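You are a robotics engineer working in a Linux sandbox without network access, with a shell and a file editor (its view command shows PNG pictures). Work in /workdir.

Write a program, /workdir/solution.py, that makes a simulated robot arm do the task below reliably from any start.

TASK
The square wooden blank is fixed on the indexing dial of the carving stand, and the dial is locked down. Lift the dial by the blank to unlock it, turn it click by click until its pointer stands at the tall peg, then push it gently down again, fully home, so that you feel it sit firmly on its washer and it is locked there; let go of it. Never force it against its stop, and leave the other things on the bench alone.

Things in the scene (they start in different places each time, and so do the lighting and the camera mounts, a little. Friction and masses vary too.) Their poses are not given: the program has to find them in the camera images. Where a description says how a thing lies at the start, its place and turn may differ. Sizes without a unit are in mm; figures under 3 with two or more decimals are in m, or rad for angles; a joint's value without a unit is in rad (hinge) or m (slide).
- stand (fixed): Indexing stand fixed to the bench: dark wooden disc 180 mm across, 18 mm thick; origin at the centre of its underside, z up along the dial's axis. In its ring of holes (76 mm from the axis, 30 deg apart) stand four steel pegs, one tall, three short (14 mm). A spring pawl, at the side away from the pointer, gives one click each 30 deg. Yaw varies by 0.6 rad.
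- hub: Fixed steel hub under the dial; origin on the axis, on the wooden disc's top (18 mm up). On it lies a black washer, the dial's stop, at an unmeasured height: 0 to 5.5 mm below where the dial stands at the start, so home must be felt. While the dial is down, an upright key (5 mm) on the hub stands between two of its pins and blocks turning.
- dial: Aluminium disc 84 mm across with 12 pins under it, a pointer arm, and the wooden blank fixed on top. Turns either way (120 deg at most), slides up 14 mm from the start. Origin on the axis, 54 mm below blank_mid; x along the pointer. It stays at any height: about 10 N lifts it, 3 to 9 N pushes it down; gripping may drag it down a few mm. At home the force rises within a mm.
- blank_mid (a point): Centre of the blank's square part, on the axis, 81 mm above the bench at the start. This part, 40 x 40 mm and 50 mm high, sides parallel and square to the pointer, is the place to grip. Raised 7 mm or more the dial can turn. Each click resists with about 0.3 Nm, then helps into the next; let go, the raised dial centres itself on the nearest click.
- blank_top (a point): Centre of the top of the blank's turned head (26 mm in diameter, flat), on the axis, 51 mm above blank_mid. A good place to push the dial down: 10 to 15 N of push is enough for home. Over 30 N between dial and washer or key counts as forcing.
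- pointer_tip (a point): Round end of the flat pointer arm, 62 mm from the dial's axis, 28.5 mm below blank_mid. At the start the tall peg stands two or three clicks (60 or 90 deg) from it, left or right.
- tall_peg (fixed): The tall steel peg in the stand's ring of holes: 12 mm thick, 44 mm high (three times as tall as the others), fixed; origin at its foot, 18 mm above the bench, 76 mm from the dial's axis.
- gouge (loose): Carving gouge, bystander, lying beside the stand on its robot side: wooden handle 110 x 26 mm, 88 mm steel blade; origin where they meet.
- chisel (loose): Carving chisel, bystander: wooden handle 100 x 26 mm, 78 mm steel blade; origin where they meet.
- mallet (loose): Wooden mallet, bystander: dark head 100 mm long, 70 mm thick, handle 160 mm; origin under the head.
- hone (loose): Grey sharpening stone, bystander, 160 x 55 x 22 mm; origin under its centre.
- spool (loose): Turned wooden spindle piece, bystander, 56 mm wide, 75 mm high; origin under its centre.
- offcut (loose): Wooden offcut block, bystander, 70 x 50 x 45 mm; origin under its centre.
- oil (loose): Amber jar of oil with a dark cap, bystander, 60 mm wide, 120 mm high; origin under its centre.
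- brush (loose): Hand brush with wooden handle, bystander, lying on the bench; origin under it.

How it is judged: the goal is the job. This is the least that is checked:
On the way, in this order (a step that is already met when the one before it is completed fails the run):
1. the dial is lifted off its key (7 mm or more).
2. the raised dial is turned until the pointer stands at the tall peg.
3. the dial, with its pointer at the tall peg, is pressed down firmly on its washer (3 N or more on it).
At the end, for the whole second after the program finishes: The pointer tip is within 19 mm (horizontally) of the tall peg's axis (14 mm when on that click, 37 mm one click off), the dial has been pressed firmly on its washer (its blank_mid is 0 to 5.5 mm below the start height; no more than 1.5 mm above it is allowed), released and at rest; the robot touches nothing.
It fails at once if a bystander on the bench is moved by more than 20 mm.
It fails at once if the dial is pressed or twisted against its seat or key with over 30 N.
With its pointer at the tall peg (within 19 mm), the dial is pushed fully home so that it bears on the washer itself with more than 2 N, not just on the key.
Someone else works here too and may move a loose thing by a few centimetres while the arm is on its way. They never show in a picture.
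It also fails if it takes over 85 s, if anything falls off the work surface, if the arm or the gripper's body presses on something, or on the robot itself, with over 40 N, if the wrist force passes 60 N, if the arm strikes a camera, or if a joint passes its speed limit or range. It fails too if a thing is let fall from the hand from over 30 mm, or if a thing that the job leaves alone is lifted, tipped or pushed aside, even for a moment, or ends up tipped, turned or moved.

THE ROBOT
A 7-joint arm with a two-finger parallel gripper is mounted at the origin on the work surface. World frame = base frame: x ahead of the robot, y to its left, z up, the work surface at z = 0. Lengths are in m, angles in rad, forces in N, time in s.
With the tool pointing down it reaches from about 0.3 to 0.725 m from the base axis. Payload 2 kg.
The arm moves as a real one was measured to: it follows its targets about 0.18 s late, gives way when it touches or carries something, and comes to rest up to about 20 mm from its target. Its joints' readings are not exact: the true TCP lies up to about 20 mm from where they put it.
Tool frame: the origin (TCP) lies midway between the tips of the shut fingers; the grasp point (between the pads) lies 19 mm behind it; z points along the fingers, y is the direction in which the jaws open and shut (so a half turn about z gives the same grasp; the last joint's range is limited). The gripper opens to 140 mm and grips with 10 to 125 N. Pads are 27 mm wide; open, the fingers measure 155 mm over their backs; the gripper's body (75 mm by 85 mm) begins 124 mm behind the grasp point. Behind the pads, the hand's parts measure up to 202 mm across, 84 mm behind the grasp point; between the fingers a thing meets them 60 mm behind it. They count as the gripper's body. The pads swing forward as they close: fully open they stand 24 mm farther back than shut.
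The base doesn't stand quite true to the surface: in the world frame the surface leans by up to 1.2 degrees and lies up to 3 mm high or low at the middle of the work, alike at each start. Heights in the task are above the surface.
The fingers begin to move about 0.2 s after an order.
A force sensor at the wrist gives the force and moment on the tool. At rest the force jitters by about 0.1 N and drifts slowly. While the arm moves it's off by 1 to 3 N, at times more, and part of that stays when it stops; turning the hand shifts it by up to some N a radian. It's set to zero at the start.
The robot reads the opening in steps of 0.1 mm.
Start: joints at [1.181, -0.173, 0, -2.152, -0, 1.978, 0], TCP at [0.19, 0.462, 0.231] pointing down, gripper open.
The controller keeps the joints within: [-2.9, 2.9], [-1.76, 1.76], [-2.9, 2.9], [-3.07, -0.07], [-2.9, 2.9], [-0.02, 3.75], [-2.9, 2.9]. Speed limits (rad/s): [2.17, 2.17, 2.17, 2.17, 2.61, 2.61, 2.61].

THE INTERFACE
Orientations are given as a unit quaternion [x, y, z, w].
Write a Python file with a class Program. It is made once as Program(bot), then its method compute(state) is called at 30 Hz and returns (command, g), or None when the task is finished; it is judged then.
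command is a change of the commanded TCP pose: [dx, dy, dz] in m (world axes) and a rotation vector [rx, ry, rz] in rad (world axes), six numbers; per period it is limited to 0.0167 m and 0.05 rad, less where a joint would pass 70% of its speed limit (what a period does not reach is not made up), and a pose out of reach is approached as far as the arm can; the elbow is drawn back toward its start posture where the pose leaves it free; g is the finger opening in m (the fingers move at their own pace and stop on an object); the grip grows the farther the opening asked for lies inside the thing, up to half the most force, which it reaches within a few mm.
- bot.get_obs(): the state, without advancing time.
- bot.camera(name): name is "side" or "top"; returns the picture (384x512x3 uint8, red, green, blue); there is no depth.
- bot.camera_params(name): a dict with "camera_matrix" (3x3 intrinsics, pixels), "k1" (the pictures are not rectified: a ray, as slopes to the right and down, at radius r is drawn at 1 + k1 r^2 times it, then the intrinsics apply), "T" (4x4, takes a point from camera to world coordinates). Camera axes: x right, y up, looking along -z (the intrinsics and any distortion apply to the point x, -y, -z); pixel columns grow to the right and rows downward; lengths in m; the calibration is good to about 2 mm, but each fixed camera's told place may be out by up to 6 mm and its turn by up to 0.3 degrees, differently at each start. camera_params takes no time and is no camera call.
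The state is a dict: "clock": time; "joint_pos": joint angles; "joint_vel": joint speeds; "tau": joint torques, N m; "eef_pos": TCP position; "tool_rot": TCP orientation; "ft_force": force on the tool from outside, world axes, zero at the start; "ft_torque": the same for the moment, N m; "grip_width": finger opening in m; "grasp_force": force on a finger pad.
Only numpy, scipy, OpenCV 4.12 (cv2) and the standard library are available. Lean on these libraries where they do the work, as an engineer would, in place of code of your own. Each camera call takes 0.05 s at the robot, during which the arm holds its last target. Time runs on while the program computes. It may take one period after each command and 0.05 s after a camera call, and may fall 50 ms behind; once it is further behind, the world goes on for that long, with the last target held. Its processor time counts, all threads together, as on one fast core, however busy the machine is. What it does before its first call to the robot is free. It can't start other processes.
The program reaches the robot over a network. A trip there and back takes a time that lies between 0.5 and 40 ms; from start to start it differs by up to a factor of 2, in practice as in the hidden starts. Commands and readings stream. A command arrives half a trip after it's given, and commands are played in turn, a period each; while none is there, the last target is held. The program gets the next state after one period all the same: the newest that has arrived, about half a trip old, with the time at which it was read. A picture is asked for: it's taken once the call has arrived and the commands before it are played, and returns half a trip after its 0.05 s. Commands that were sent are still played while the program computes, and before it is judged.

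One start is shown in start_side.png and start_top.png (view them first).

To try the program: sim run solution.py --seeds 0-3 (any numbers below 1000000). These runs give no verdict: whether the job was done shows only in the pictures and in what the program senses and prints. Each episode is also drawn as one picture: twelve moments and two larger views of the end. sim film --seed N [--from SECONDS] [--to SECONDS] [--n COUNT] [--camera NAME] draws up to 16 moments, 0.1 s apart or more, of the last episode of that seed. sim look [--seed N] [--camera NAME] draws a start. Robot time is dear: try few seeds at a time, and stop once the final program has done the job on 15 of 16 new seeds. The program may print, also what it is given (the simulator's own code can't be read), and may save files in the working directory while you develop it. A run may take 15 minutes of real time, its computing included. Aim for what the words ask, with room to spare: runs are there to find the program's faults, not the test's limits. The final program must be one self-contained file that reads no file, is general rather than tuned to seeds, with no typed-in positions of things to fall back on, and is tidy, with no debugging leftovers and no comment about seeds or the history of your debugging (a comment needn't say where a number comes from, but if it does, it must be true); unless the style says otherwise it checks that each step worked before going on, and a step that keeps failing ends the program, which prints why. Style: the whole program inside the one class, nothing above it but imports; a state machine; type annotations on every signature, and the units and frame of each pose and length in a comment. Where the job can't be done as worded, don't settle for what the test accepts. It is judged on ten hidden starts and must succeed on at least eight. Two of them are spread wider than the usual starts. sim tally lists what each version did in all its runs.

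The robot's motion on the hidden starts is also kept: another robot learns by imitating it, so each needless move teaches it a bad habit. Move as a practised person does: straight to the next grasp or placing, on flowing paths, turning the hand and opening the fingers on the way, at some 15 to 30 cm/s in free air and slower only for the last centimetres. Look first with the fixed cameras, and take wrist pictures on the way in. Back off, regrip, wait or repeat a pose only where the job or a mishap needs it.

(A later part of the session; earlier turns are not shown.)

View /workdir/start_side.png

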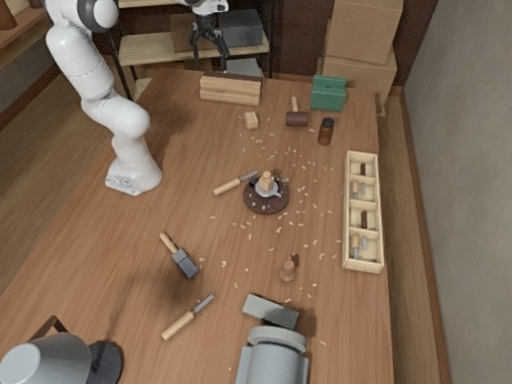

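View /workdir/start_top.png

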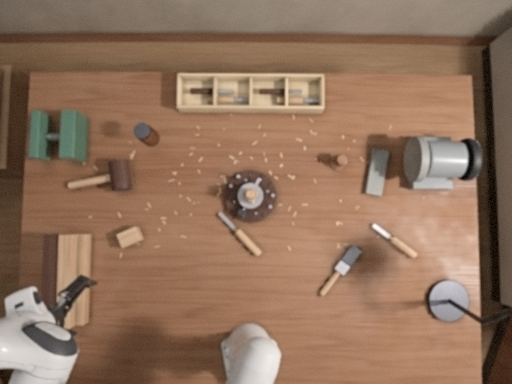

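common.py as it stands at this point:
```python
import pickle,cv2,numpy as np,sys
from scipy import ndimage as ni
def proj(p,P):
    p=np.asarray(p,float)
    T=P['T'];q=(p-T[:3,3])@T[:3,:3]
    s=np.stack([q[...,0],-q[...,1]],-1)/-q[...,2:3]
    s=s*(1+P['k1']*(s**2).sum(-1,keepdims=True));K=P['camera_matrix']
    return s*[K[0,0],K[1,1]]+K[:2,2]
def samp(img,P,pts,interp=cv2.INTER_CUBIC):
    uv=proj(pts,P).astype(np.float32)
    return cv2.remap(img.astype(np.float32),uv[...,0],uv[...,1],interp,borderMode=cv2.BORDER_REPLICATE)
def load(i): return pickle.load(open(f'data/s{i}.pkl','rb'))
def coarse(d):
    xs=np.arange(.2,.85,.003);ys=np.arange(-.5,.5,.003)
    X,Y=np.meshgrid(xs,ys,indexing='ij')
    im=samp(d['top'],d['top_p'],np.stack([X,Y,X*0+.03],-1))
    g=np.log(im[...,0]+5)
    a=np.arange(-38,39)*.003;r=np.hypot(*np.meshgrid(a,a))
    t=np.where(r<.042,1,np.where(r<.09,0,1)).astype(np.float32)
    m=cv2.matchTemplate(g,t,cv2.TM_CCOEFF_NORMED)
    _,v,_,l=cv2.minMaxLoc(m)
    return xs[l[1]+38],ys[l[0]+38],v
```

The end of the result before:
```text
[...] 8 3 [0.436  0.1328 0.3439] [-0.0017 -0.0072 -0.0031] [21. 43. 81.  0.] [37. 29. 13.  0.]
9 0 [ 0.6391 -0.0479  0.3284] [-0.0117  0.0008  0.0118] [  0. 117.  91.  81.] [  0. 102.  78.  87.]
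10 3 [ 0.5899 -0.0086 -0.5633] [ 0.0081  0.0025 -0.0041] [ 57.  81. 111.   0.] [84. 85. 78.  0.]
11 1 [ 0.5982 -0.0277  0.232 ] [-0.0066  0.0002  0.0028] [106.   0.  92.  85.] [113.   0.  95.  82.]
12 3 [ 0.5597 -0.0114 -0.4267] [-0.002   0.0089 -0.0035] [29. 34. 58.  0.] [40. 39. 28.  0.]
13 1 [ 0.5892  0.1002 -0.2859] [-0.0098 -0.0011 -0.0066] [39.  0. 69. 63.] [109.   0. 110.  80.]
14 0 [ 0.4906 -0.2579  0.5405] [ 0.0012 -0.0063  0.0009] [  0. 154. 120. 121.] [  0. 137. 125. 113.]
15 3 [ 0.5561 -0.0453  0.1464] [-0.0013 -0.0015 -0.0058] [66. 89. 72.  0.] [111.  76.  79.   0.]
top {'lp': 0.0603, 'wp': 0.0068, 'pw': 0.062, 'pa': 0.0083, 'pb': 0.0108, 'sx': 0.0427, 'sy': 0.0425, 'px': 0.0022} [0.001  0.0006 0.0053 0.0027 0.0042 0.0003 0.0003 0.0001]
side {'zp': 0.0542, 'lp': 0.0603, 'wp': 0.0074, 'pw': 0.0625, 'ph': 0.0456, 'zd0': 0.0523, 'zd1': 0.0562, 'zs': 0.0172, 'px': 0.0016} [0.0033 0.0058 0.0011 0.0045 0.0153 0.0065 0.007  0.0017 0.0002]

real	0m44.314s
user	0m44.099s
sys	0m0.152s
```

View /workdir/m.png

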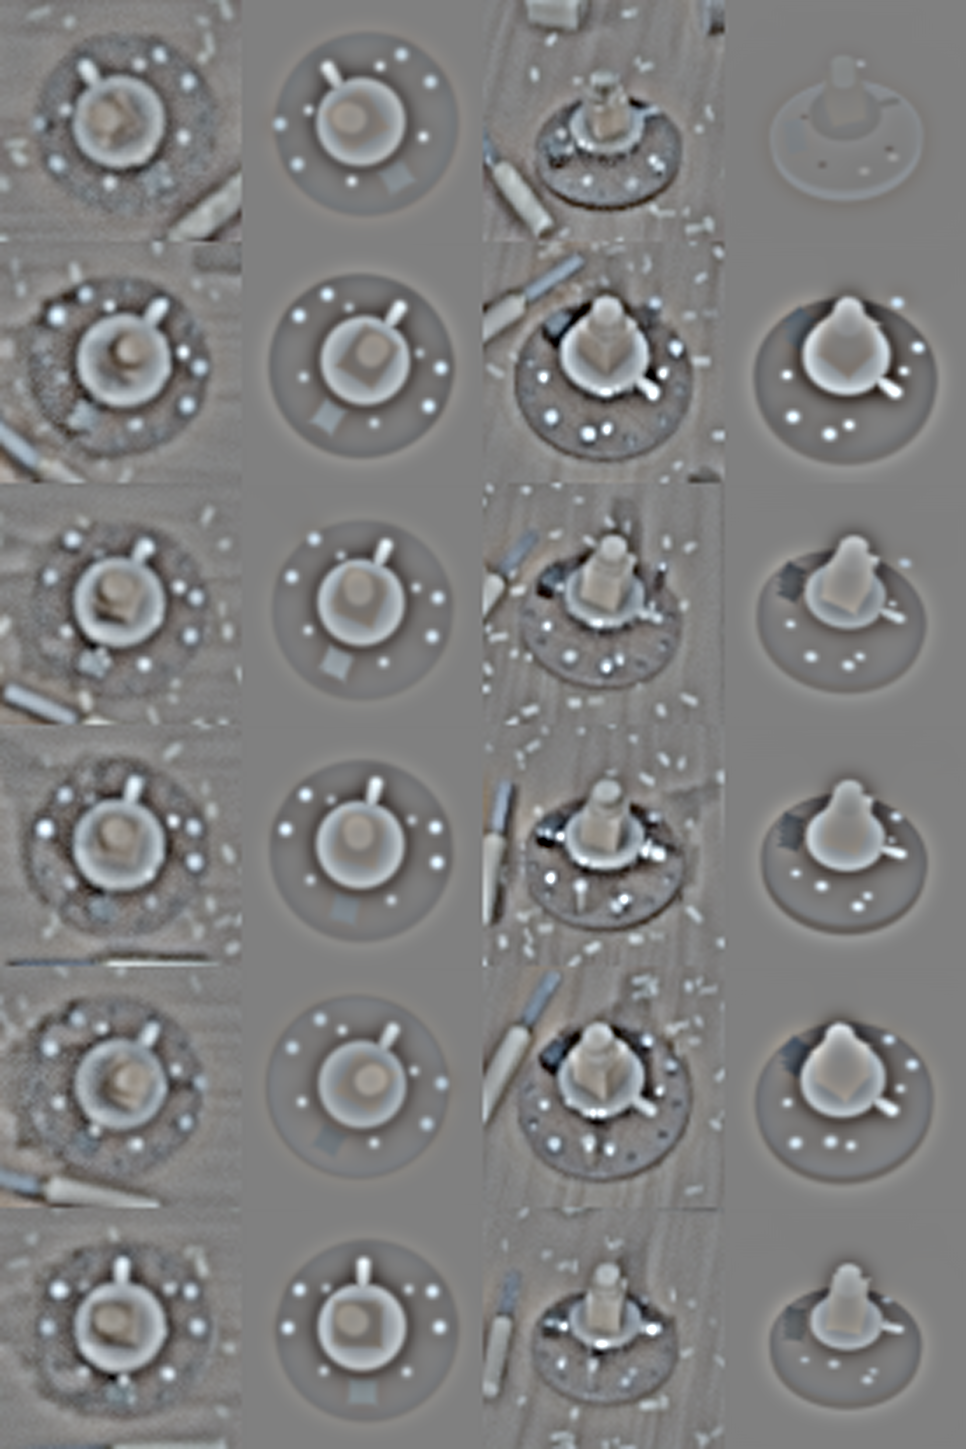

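```bash
cd /workdir; mkdir -p probe; cat > probe.py <<'E'
import numpy as np, pickle
from scipy.spatial.transform import Rotation as R
poses=pickle.load(open('/workdir/poses.pkl','rb'))
Ts=[pickle.load(open(f'/workdir/data/s{i}.pkl','rb'))['top_p']['T'] for i in range(16)]
class Program:
    def __init__(s, bot):
        s.bot=bot; s.gen=None; s.log=[]; s.pics=[]
    def down(s,yaw): return R.from_euler('z',yaw)*R.from_euler('x',np.pi)
    def move(s,p,r,T,hold):
        p0,r0=s.p.copy(),s.r; rv=(r*r0.inv()).as_rotvec(); n=int(T*30)
        for k in range(1,n+1+int(hold*30)):
            u=min(k/n,1);u=u**3*(10-15*u+6*u*u)
            pn=p0+(p-p0)*u; rn=R.from_rotvec(rv*u)*r0
            c=np.r_[pn-s.p,(rn*s.r.inv()).as_rotvec()]; s.p,s.r=pn,rn
            yield c
    def snap(s):
        s.pics.append(dict(st=s.st,top=s.bot.camera('top'),side=s.bot.camera('side'),p=s.p))
    def run(s):
        T=s.bot.camera_params('top')['T']; s.i=int(np.argmin([np.abs(T-t).sum() for t in Ts]))
        x,y,yaw=poses[s.i][0]; s.p=s.st['eef_pos'].copy(); s.r=R.from_quat(s.st['tool_rot']); s.g=.14
        s.snap()
        yield from s.move(np.array([x,y,.17]),s.down(yaw),2.8,1.); s.snap()
        s.g=.1
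        yield from s.move(np.array([x,y,.12]),s.down(yaw),.8,1.); s.snap()
        yield from s.move(np.array([x,y,.17]),s.down(yaw),.8,0.)
        yield from s.move(np.array([x,y,.17]),s.down(yaw+np.pi/2),1.6,1.); s.snap()
        yield from s.move(np.array([x,y,.12]),s.down(yaw+np.pi/2),.8,1.); s.snap()
        pickle.dump(dict(log=s.log,pics=s.pics),open(f'probe/p{s.i}.pkl','wb'))
    def compute(s, st):
        s.st=st
        if s.gen is None: s.gen=s.run()
        c=next(s.gen,None)
        if c is None: return None
        s.log.append((st,s.p.copy(),s.r.as_quat()))
        return c,s.g
E
sim run probe.py --seeds 1-4; cat > pv.py <<'E'
from common import *
from scipy.spatial.transform import Rotation as R
np.set_printoptions(precision=4,suppress=True,linewidth=160)
poses=pickle.load(open('poses.pkl','rb'))
for c in ('top','side'):
  rows=[]
  for i in range(1,5):
    d=load(i);p=pickle.load(open(f'probe/p{i}.pkl','rb'));t=[]
    for q in p['pics'][1:]:
        st=q['st'];u,v=proj(st['eef_pos']+[0,0,.03],d[c+'_p']).round().astype(int)
        if c=='top':print(i,st['eef_pos']-q['p'],st['ft_force'],st['ft_torque'],R.from_quat(st['tool_rot']).as_matrix()[:,2])
        im=cv2.resize(q[c][v-48:v+48,u-48:u+48],None,fx=4,fy=4,interpolation=cv2.INTER_CUBIC)
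        M=R.from_quat(st['tool_rot']).as_matrix()
        for s in (-1,0,1):
            w=(proj(st['eef_pos']+M@[0,s*st['grip_width']/2,-.024*(st['grip_width']/.14)**2.5],d[c+'_p'])-[u-48,v-48]+.5)*4
            cv2.circle(im,tuple(w.astype(int)),2,(255,0,0),-1)
        t.append(im)
    rows.append(np.hstack(t))
  cv2.imwrite(f'm_{c}.png',np.vstack(rows)[...,::-1])
E
python pv.py
```

View /workdir/m_side.png

View /workdir/m_top.png

```text
seed 1: ran (12.86 s)
  peaks (forces smoothed over 0.04 s; joint_speed as a share of its limit): {'wrist_N': 0.83, 'joint_speed': 0.57}
seed 2: ran (12.89 s)
  peaks (forces smoothed over 0.04 s; joint_speed as a share of its limit): {'wrist_N': 1.04, 'joint_speed': 0.58}
seed 3: ran (12.86 s)
  peaks (forces smoothed over 0.04 s; joint_speed as a share of its limit): {'wrist_N': 0.95, 'joint_speed': 0.56}
seed 4: ran (13.02 s)
  peaks (forces smoothed over 0.04 s; joint_speed as a share of its limit): {'wrist_N': 0.85, 'joint_speed': 0.58}
seed 1 drawn, picture: /workdir/pics/film_20_1.png
seed 2 drawn, picture: /workdir/pics/film_20_2.png
seed 3 drawn, picture: /workdir/pics/film_20_3.png
seed 4 drawn, picture: /workdir/pics/film_20_4.png
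4 run
Traceback (most recent call last):
  File "/workdir/pv.py", line 8, in <module>
    d=load(i);p=pickle.load(open(f'probe/p{i}.pkl','rb'));t=[]
                            ~~~~^^^^^^^^^^^^^^^^^^^^^^^^
FileNotFoundError: [Errno 2] No such file or directory: 'probe/p1.pkl'
```

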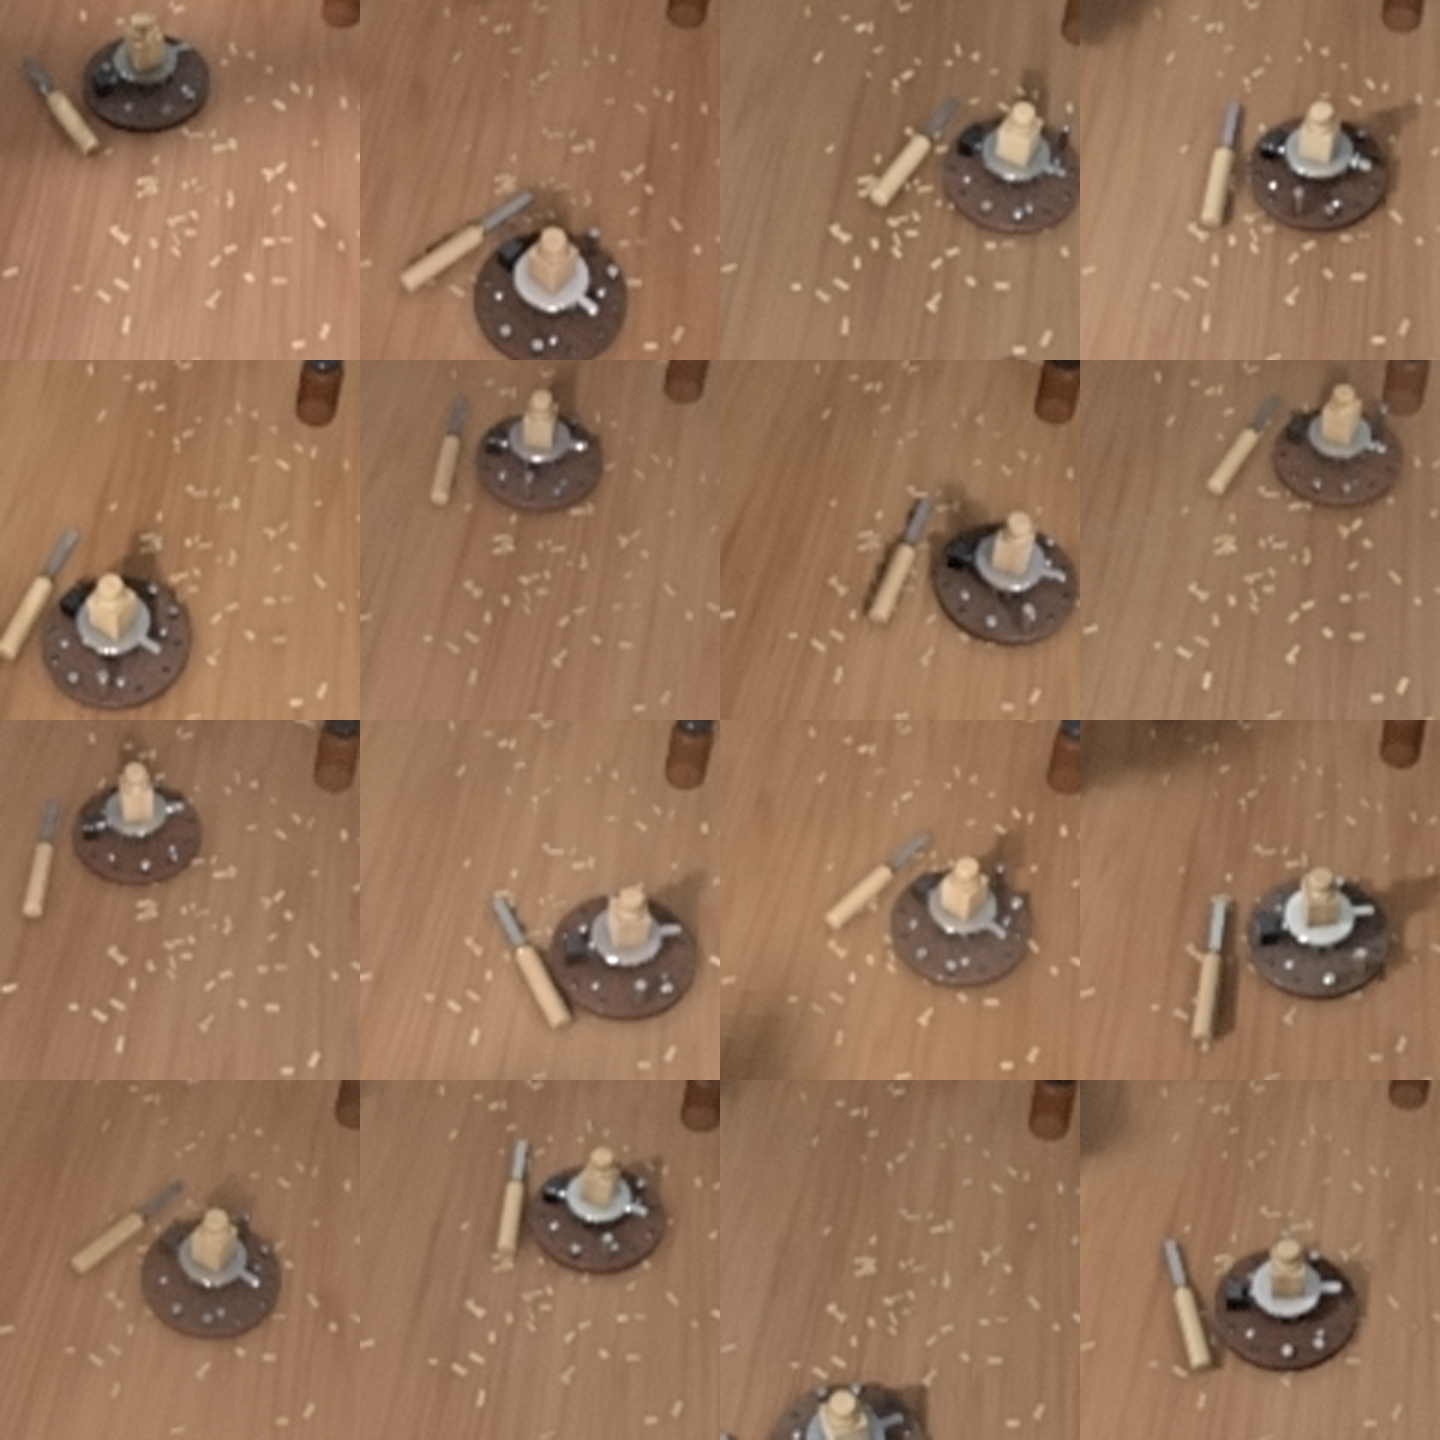

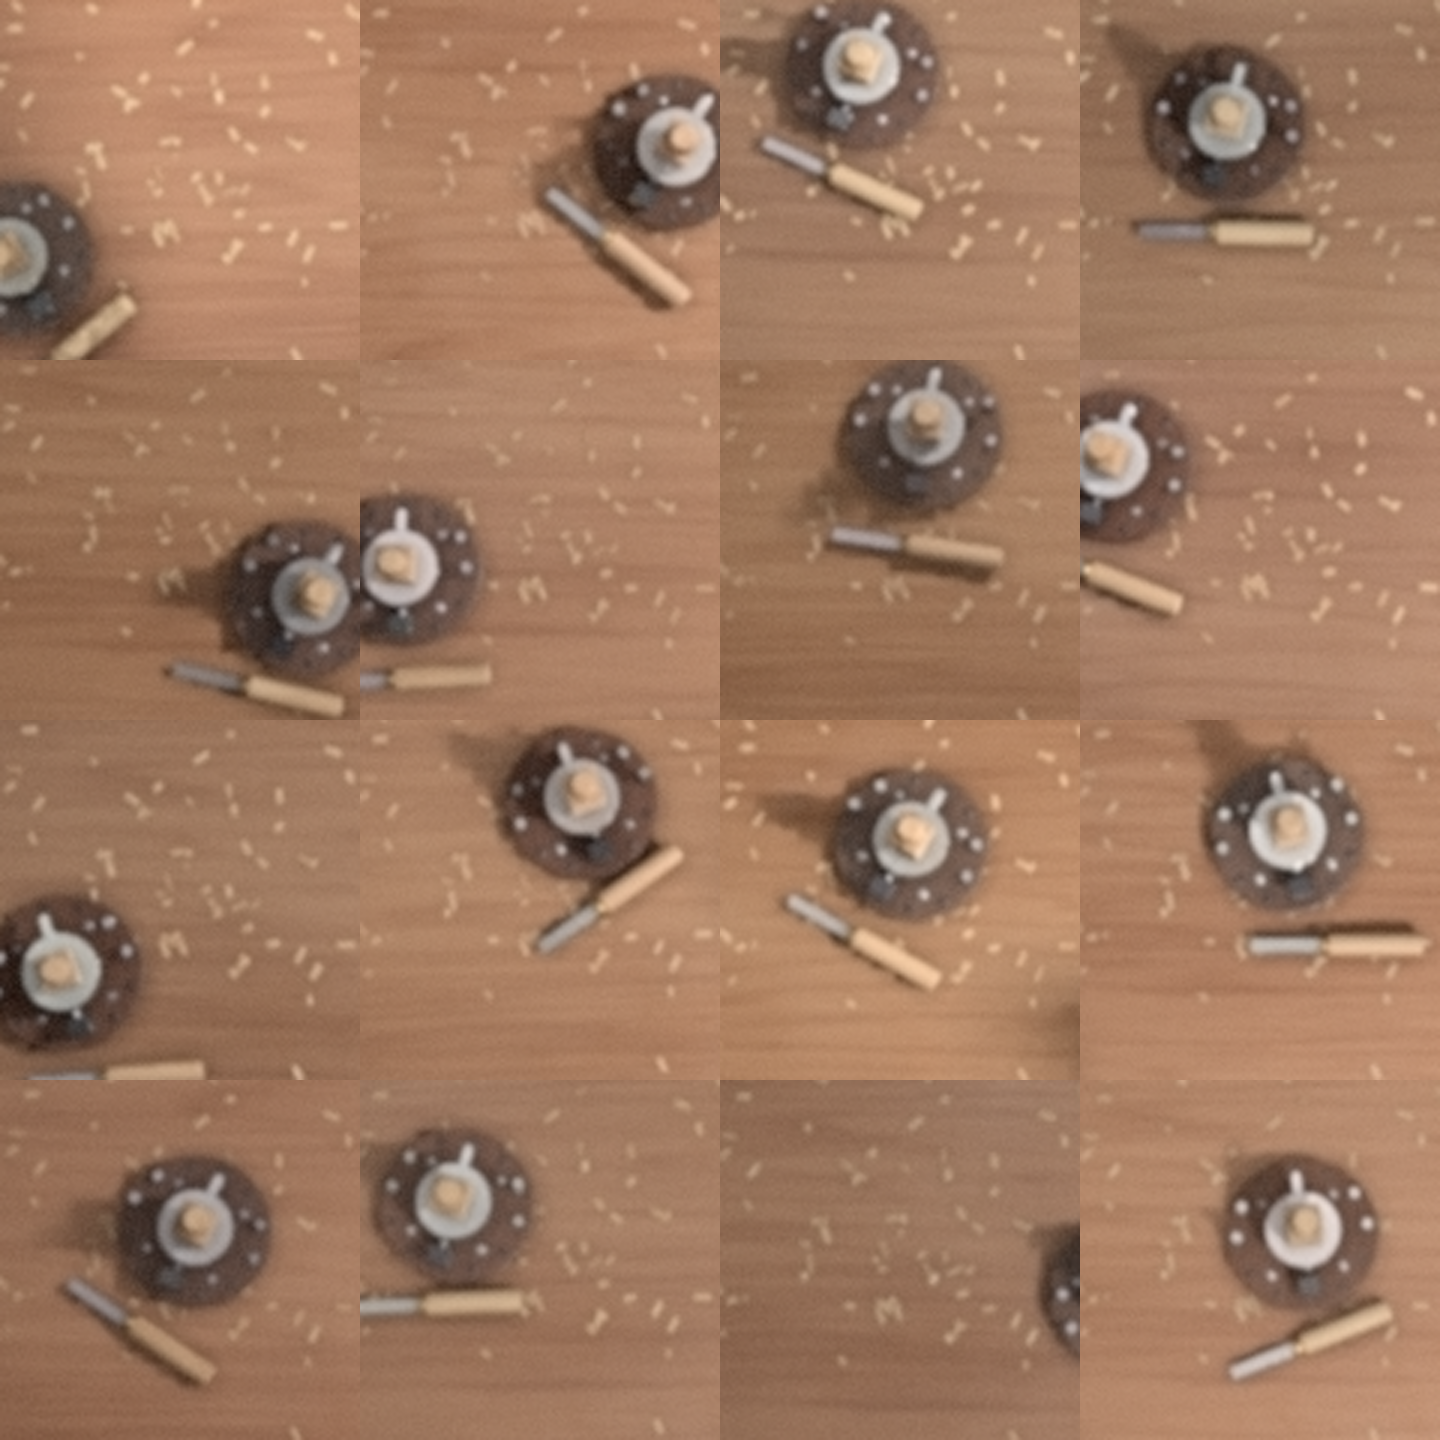

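```bash
cd /workdir; ls probe; sed -i "s/for i in range(1,5):/for i in sorted(int(f[1:-4]) for f in __import__('os').listdir('probe')):/" pv.py; python pv.py
```

View /workdir/m_side.png

View /workdir/m_top.png

View /workdir/pics/film_20_1.png

```text
p0.pkl
p2.pkl
p4.pkl
p5.pkl
0 [-0.0075 -0.0054 -0.0012] [-0.0918  0.4881 -0.3644] [0.0019 0.0458 0.0031] [-0.0042 -0.0137 -0.9999]
0 [-0.0021 -0.0036 -0.0007] [-0.2422  0.2792  0.2325] [0.0162 0.0213 0.0032] [-0.0083 -0.0188 -0.9998]
0 [ 0.0023 -0.0004 -0.0063] [-0.004   0.5044  0.1061] [-0.0075 -0.0428 -0.0058] [ 0.0097 -0.0022 -1.    ]
0 [-0.0042 -0.004  -0.0016] [ 0.5806  0.3359 -0.1914] [ 0.0145 -0.1041 -0.0083] [-0.0201 -0.0178 -0.9996]
2 [ 0.0021  0.002  -0.0053] [-0.386  -0.1459 -0.3667] [-0.011   0.1291 -0.0041] [ 0.0181  0.0074 -0.9998]
2 [-0.0021  0.0011 -0.0039] [ 0.2632 -0.0656 -0.4371] [-0.0041  0.0578 -0.0048] [-0.015   0.0036 -0.9999]
2 [ 0.0038  0.0038 -0.0061] [-0.0842  0.0884 -0.5309] [-0.1205  0.0471 -0.0024] [ 0.0124  0.0151 -0.9998]
2 [-0.0034  0.0012 -0.0032] [-0.0034 -0.0345 -0.5071] [-0.0992 -0.0312 -0.0033] [-0.0199  0.0069 -0.9998]
4 [-0.0085  0.0001 -0.0009] [ 0.2044 -0.1382  0.4117] [0.0293 0.0881 0.0047] [-0.0099 -0.0067 -0.9999]
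4 [-0.0042 -0.002  -0.0002] [-0.2891 -0.2054  0.2486] [ 0.0443  0.0619 -0.0044] [-0.0183 -0.0114 -0.9998]
4 [ 0.0021 -0.0027 -0.0059] [ 0.0687 -0.3688  0.0803] [-0.0467  0.0598 -0.0062] [ 0.0081 -0.0097 -0.9999]
4 [-0.0056 -0.0008 -0.0014] [ 0.3106 -0.1991  0.0461] [-0.0695 -0.0126 -0.001 ] [-0.0242 -0.0009 -0.9997]
5 [-0.0073 -0.0056 -0.0012] [0.4873 0.501  0.0186] [ 0.0388  0.0487 -0.0049] [-0.0054 -0.0125 -0.9999]
5 [-0.0019 -0.0042 -0.0012] [ 0.1621  0.554  -0.0037] [0.0579 0.0461 0.0027] [-0.0102 -0.0187 -0.9998]
5 [ 0.0036 -0.0008 -0.0058] [ 0.3321 -0.221   0.2229] [-0.0501  0.0033  0.0052] [ 0.0137 -0.0042 -0.9999]
5 [-0.0037 -0.0035 -0.0017] [ 0.1017  0.3315 -0.0177] [-0.0125 -0.0629  0.0045] [-0.0178 -0.0158 -0.9997]
```

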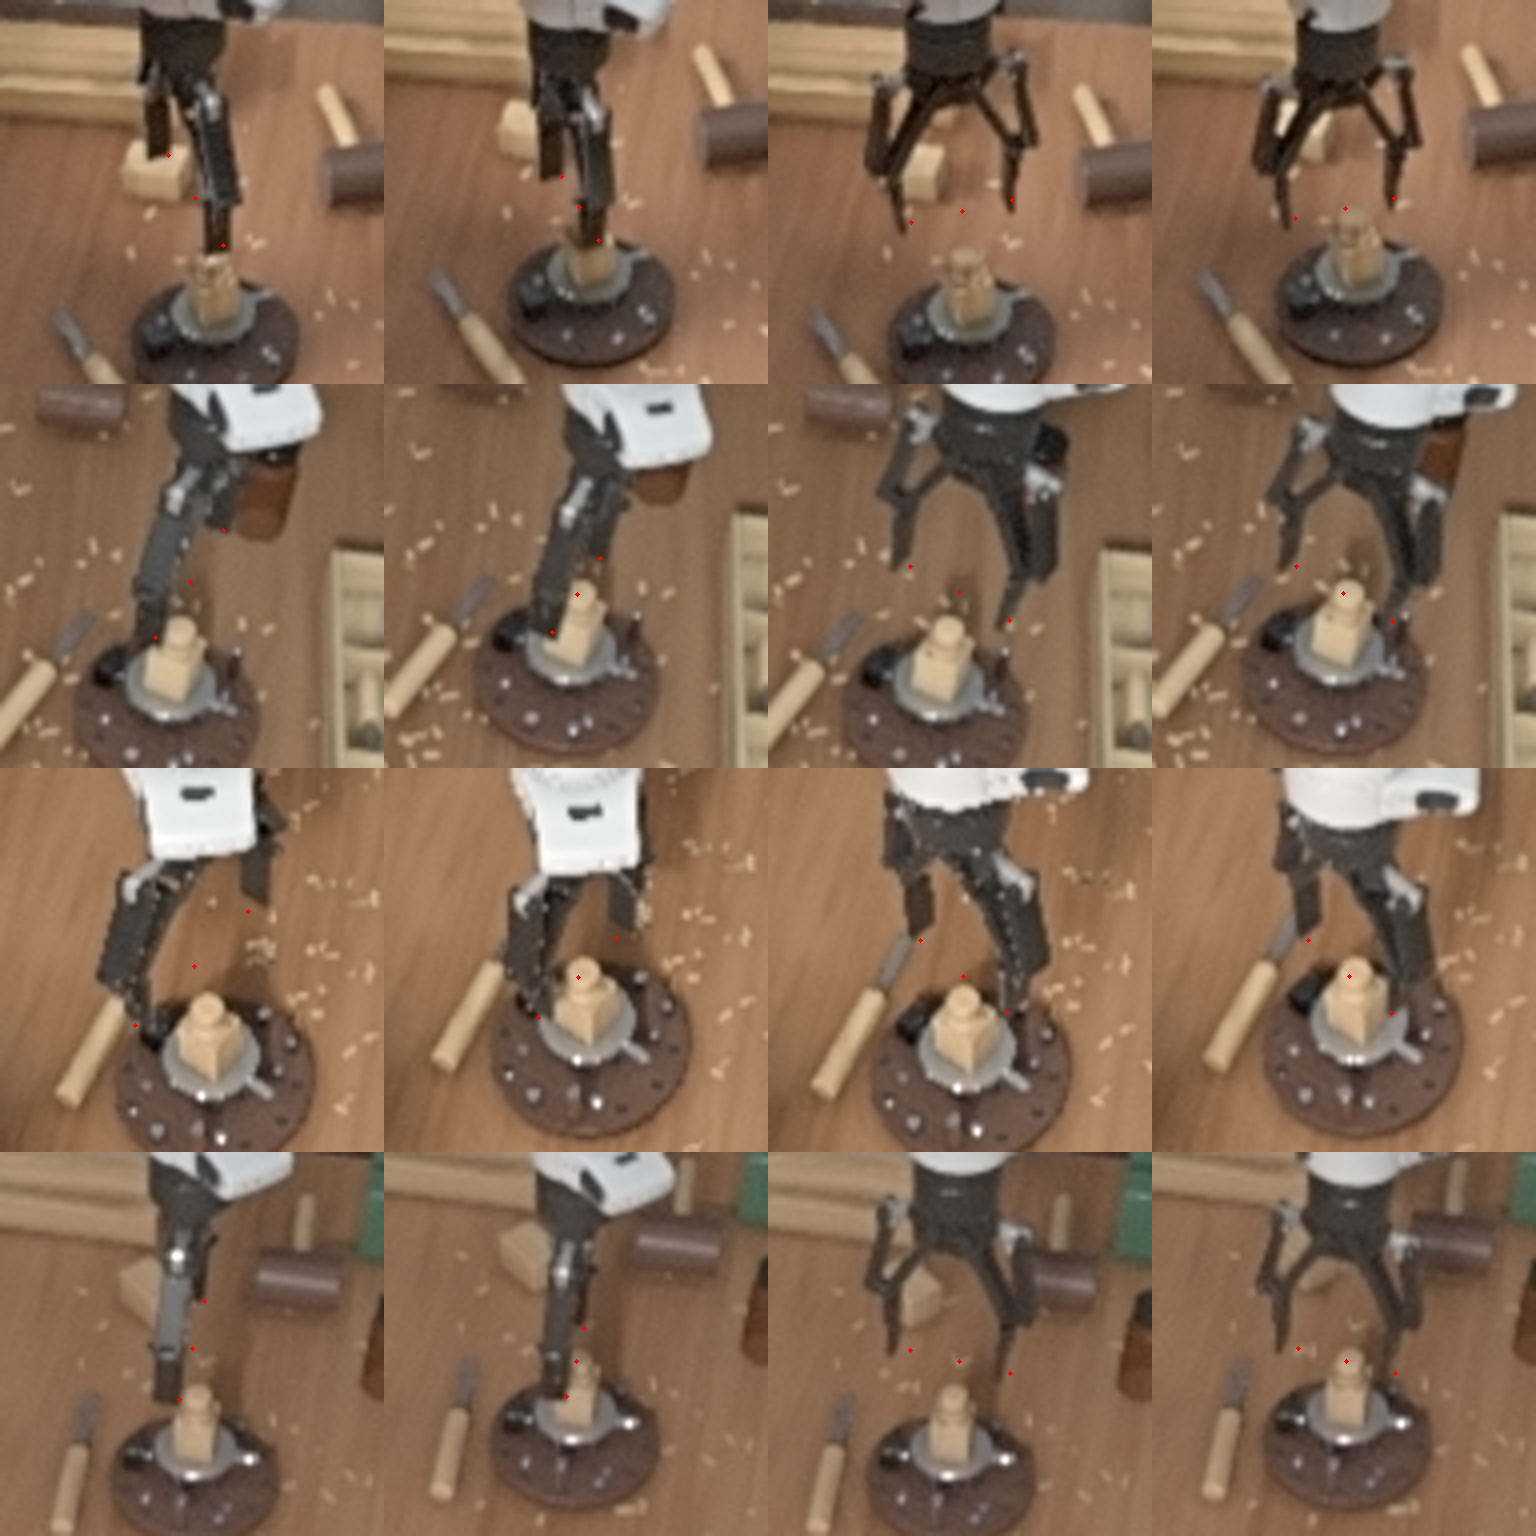

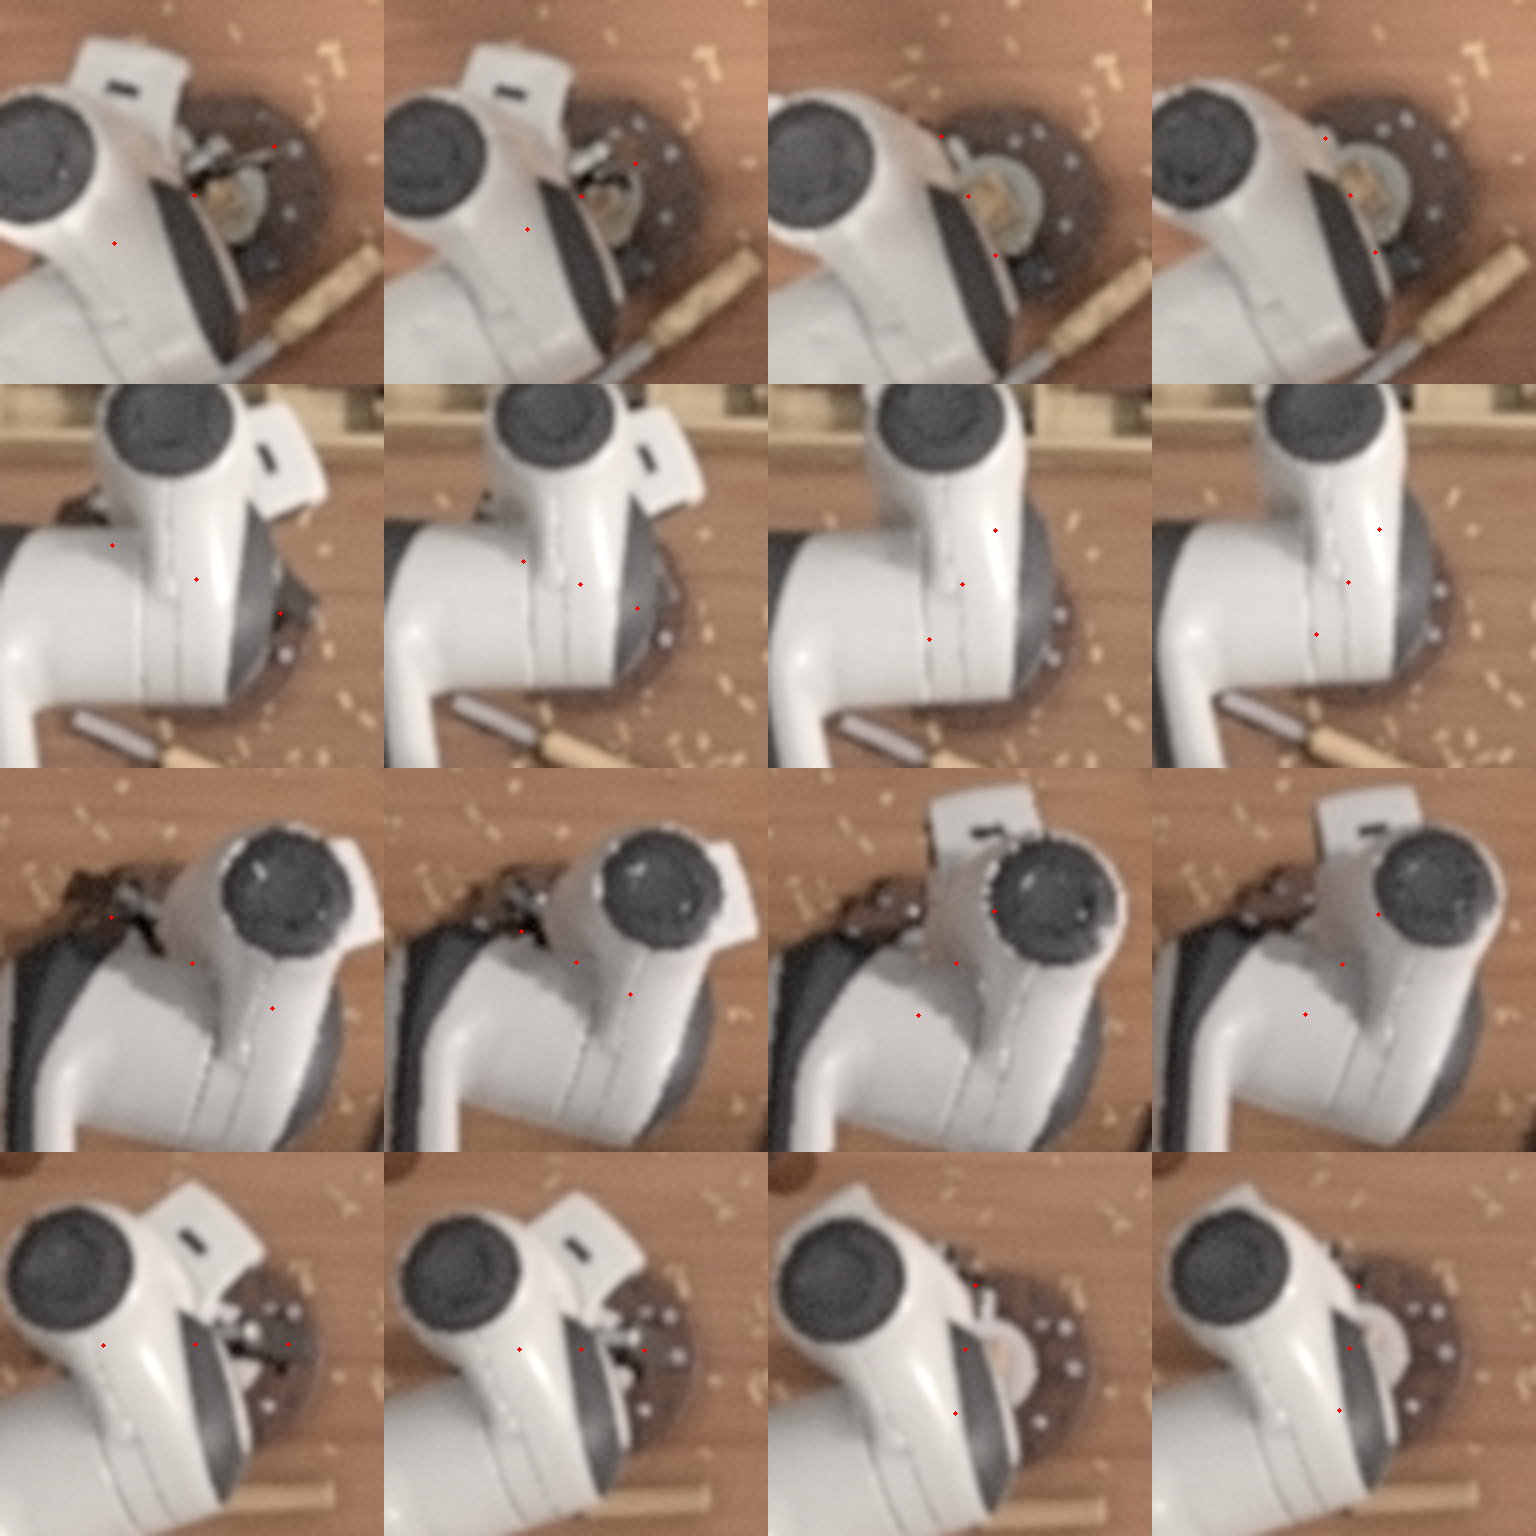

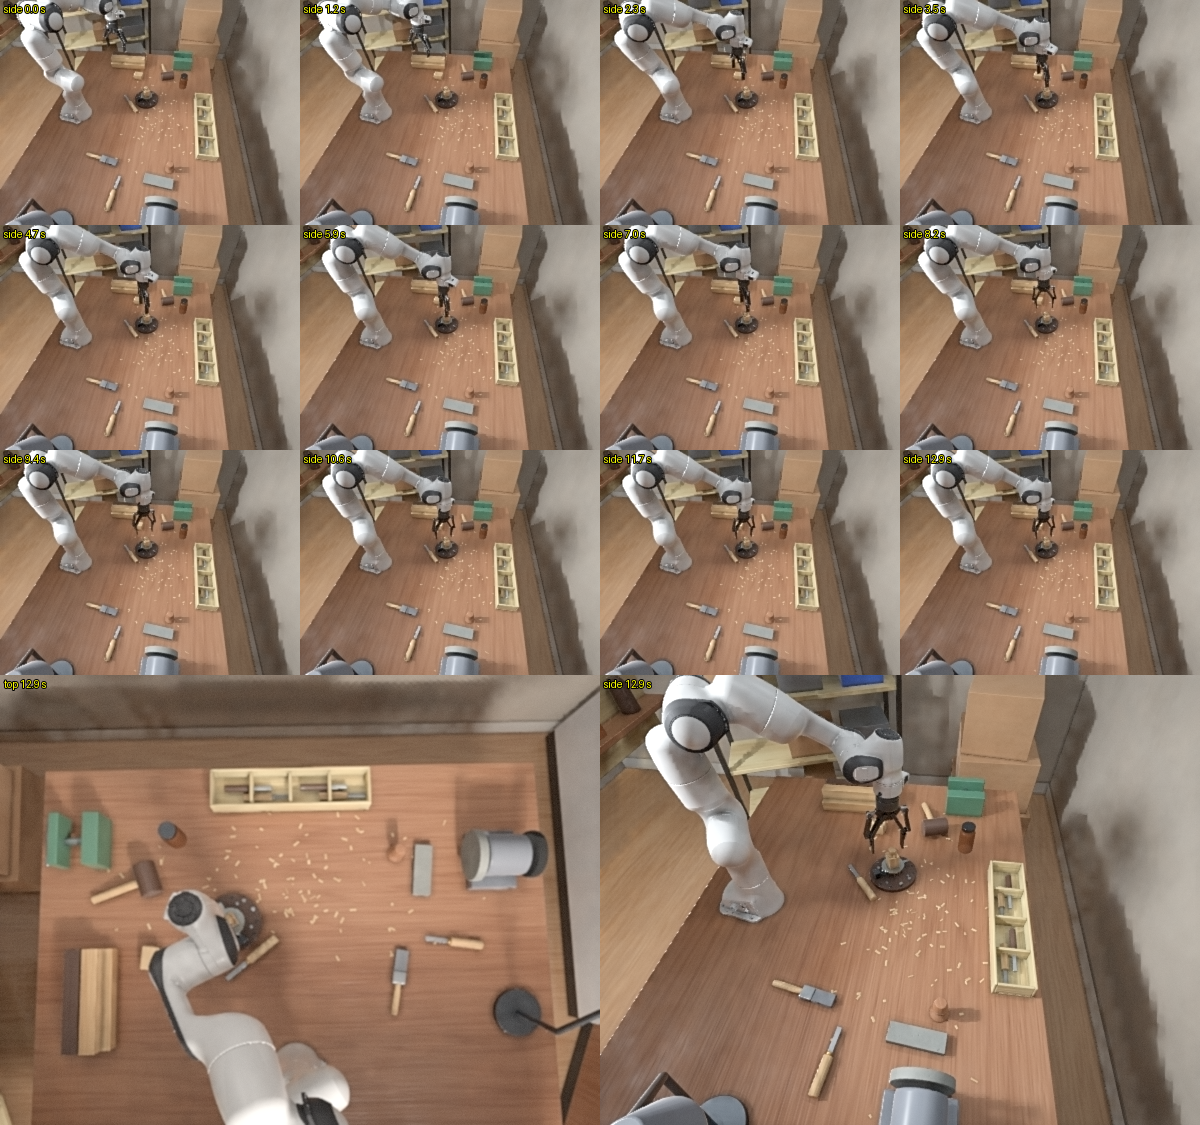

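```bash
cd /workdir; cat > hand.py <<'E'
from common import *
from scipy.spatial.transform import Rotation as R
from scipy.optimize import minimize
np.set_printoptions(precision=4,suppress=True,linewidth=160)
# (y0,z0,y1,z1,half thickness,half width) ; z up from finger tip, opening 100
B=np.array([[.054,.0,.056,.065,.004,.0135],[.055,.062,.0127,.15,.005,.018],[.073,.05,.06,.135,.007,.0135],[.056,.06,.073,.05,.007,.0135],[.062,.135,.03,.155,.007,.012],[0,.135,0,.26,.04,.035]])
def sil(B,pos,M,P,u0,v0,n,ss=4):
    im=np.zeros((n*ss,n*ss),np.uint8)
    for y0,z0,y1,z1,t,w in B:
        d=np.array([y1-y0,z1-z0]);nn=np.array([d[1],-d[0]])/np.hypot(*d)*t
        c=np.array([[x,s*(p[0]+k*nn[0]),-.0105-(p[1]+k*nn[1])] for s in (1,-1) for x in (w,-w) for p in ((y0,z0),(y1,z1)) for k in (1,-1)])
        uv=(proj(pos+c@M.T,P)-[u0,v0]+.5)*ss-.5
        for h in (uv[:8],uv[8:]): cv2.fillConvexPoly(im,cv2.convexHull((h*16).round().astype(np.int32)),255,cv2.LINE_8,4)
    return cv2.resize(im,(n,n),interpolation=cv2.INTER_AREA)/255.
def evid(im,bg):
    im=im.astype(np.float32);bg=bg.astype(np.float32)
    sh=np.clip((im*bg).sum(2)/(bg*bg).sum(2).clip(1),.55,1.1)
    db=np.linalg.norm(im-sh[...,None]*bg,axis=2)
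    g=np.clip(im.mean(2),0,90)
    df=np.linalg.norm(im-g[...,None],axis=2)
    return (db-df)/(db+df+10)
if __name__=='__main__':
  D=[]
  for i in (0,2,4,5):
    d=load(i);p=pickle.load(open(f'probe/p{i}.pkl','rb'))
    for q in p['pics'][2:]:
        st=q['st'];u,v=proj(st['eef_pos']+[0,0,.07],d['side_p']).round().astype(int)-40
        D.append((st['eef_pos'],R.from_quat(st['tool_rot']).as_matrix(),d['side_p'],u,v,evid(q['side'],d['side'])[v:v+80,u:u+80],q['side'][v:v+80,u:u+80],st['grip_width']))
  def match(B):
    out=[]
    for pos,M,P,u,v,e,*_ in D:
        m=sil(B,pos,M,P,u-12,v-12,104).astype(np.float32)
        c=cv2.resize(cv2.matchTemplate(m,e[16:],cv2.TM_CCORR)[16:],None,fx=5,fy=5,interpolation=cv2.INTER_CUBIC)
        l=np.array(cv2.minMaxLoc(c)[3]);out.append(12-((l+.5)/5-.5))
    return np.array(out)
  for it in range(3):
    S=match(B);print(S.T)
    def cost(b):
        b=np.r_[.054,0,b].reshape(-1,6)
        return -sum((sil(b,pos,M,P,u-s[0],v-s[1],80)*e)[16:].sum() for (pos,M,P,u,v,e,*_),s in zip(D,S))+((b-B0)**2).sum()*2e5
    if it==0:B0=B.copy()
    b=B.ravel()[2:].copy();c=cost(b)
    for st in (.003,.0015,.001):
      for k in range(len(b)):
        for sg in (1,-1):
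            b2=b.copy();b2[k]+=sg*st;c2=cost(b2)
            if c2<c:b,c=b2,c2;break
    B=np.r_[.054,0,b].reshape(-1,6)
  print(B,[x[-1] for x in D]);t=[]
  for (pos,M,P,u,v,e,im,_),s in zip(D,match(B)):
    a=cv2.resize(im,None,fx=4,fy=4,interpolation=cv2.INTER_CUBIC);b=cv2.cvtColor(cv2.resize((128+127*e).astype(np.uint8),None,fx=4,fy=4),cv2.COLOR_GRAY2RGB)
    m=cv2.resize(sil(B,pos,M,P,u-s[0],v-s[1],80),None,fx=4,fy=4)>.5
    cv2.drawContours(b,cv2.findContours(m.astype(np.uint8),cv2.RETR_LIST,1)[0],-1,(255,0,0));t.append(b)
  cv2.imwrite('m.png',np.vstack([np.hstack(t[k:k+3]) for k in range(0,12,3)])[...,::-1])
E
time python hand.py
```

View /workdir/m.png

```text
[[ -2.4  -1.8  -1.8   3.4  -0.4  -0.4   2.6  -0.4  -0.4  -1.2  -3.4  -4.4]
 [ -7.6  -4.4  -3.8 -12.4  -7.4  -7.2 -12.4 -12.4 -12.4 -12.4 -11.4 -12.4]]
[[ -2.2  -1.6  -1.4   2.2   0.4   0.    2.6   0.8   0.4  -1.4  -2.4  -2.2]
 [ -6.6  -3.4  -3.4 -11.   -6.2  -6.2 -11.2  -9.6 -10.6 -12.4  -6.4  -5.6]]
[[ -2.   -1.8  -1.6   1.6   0.4   0.    2.4   1.2   0.6  -1.4  -2.6  -2.2]
 [ -5.6  -3.2  -3.   -9.6  -5.4  -5.2 -10.4  -8.6  -9.6 -12.4  -5.6  -5.2]]
[[0.054  0.     0.0575 0.0645 0.0005 0.009 ]
 [0.054  0.059  0.0097 0.149  0.0005 0.0155]
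 [0.074  0.0495 0.0585 0.1345 0.     0.01  ]
 [0.056  0.0585 0.069  0.05   0.0055 0.0095]
 [0.062  0.132  0.029  0.152  0.004  0.0065]
 [0.     0.1375 0.     0.26   0.028  0.0305]] [0.10005, 0.10005, 0.10005, 0.10005, 0.10005, 0.10005, 0.10005, 0.10005, 0.10005, 0.10005, 0.10005, 0.10005]

real	0m3.057s
user	0m3.554s
sys	0m0.103s
```

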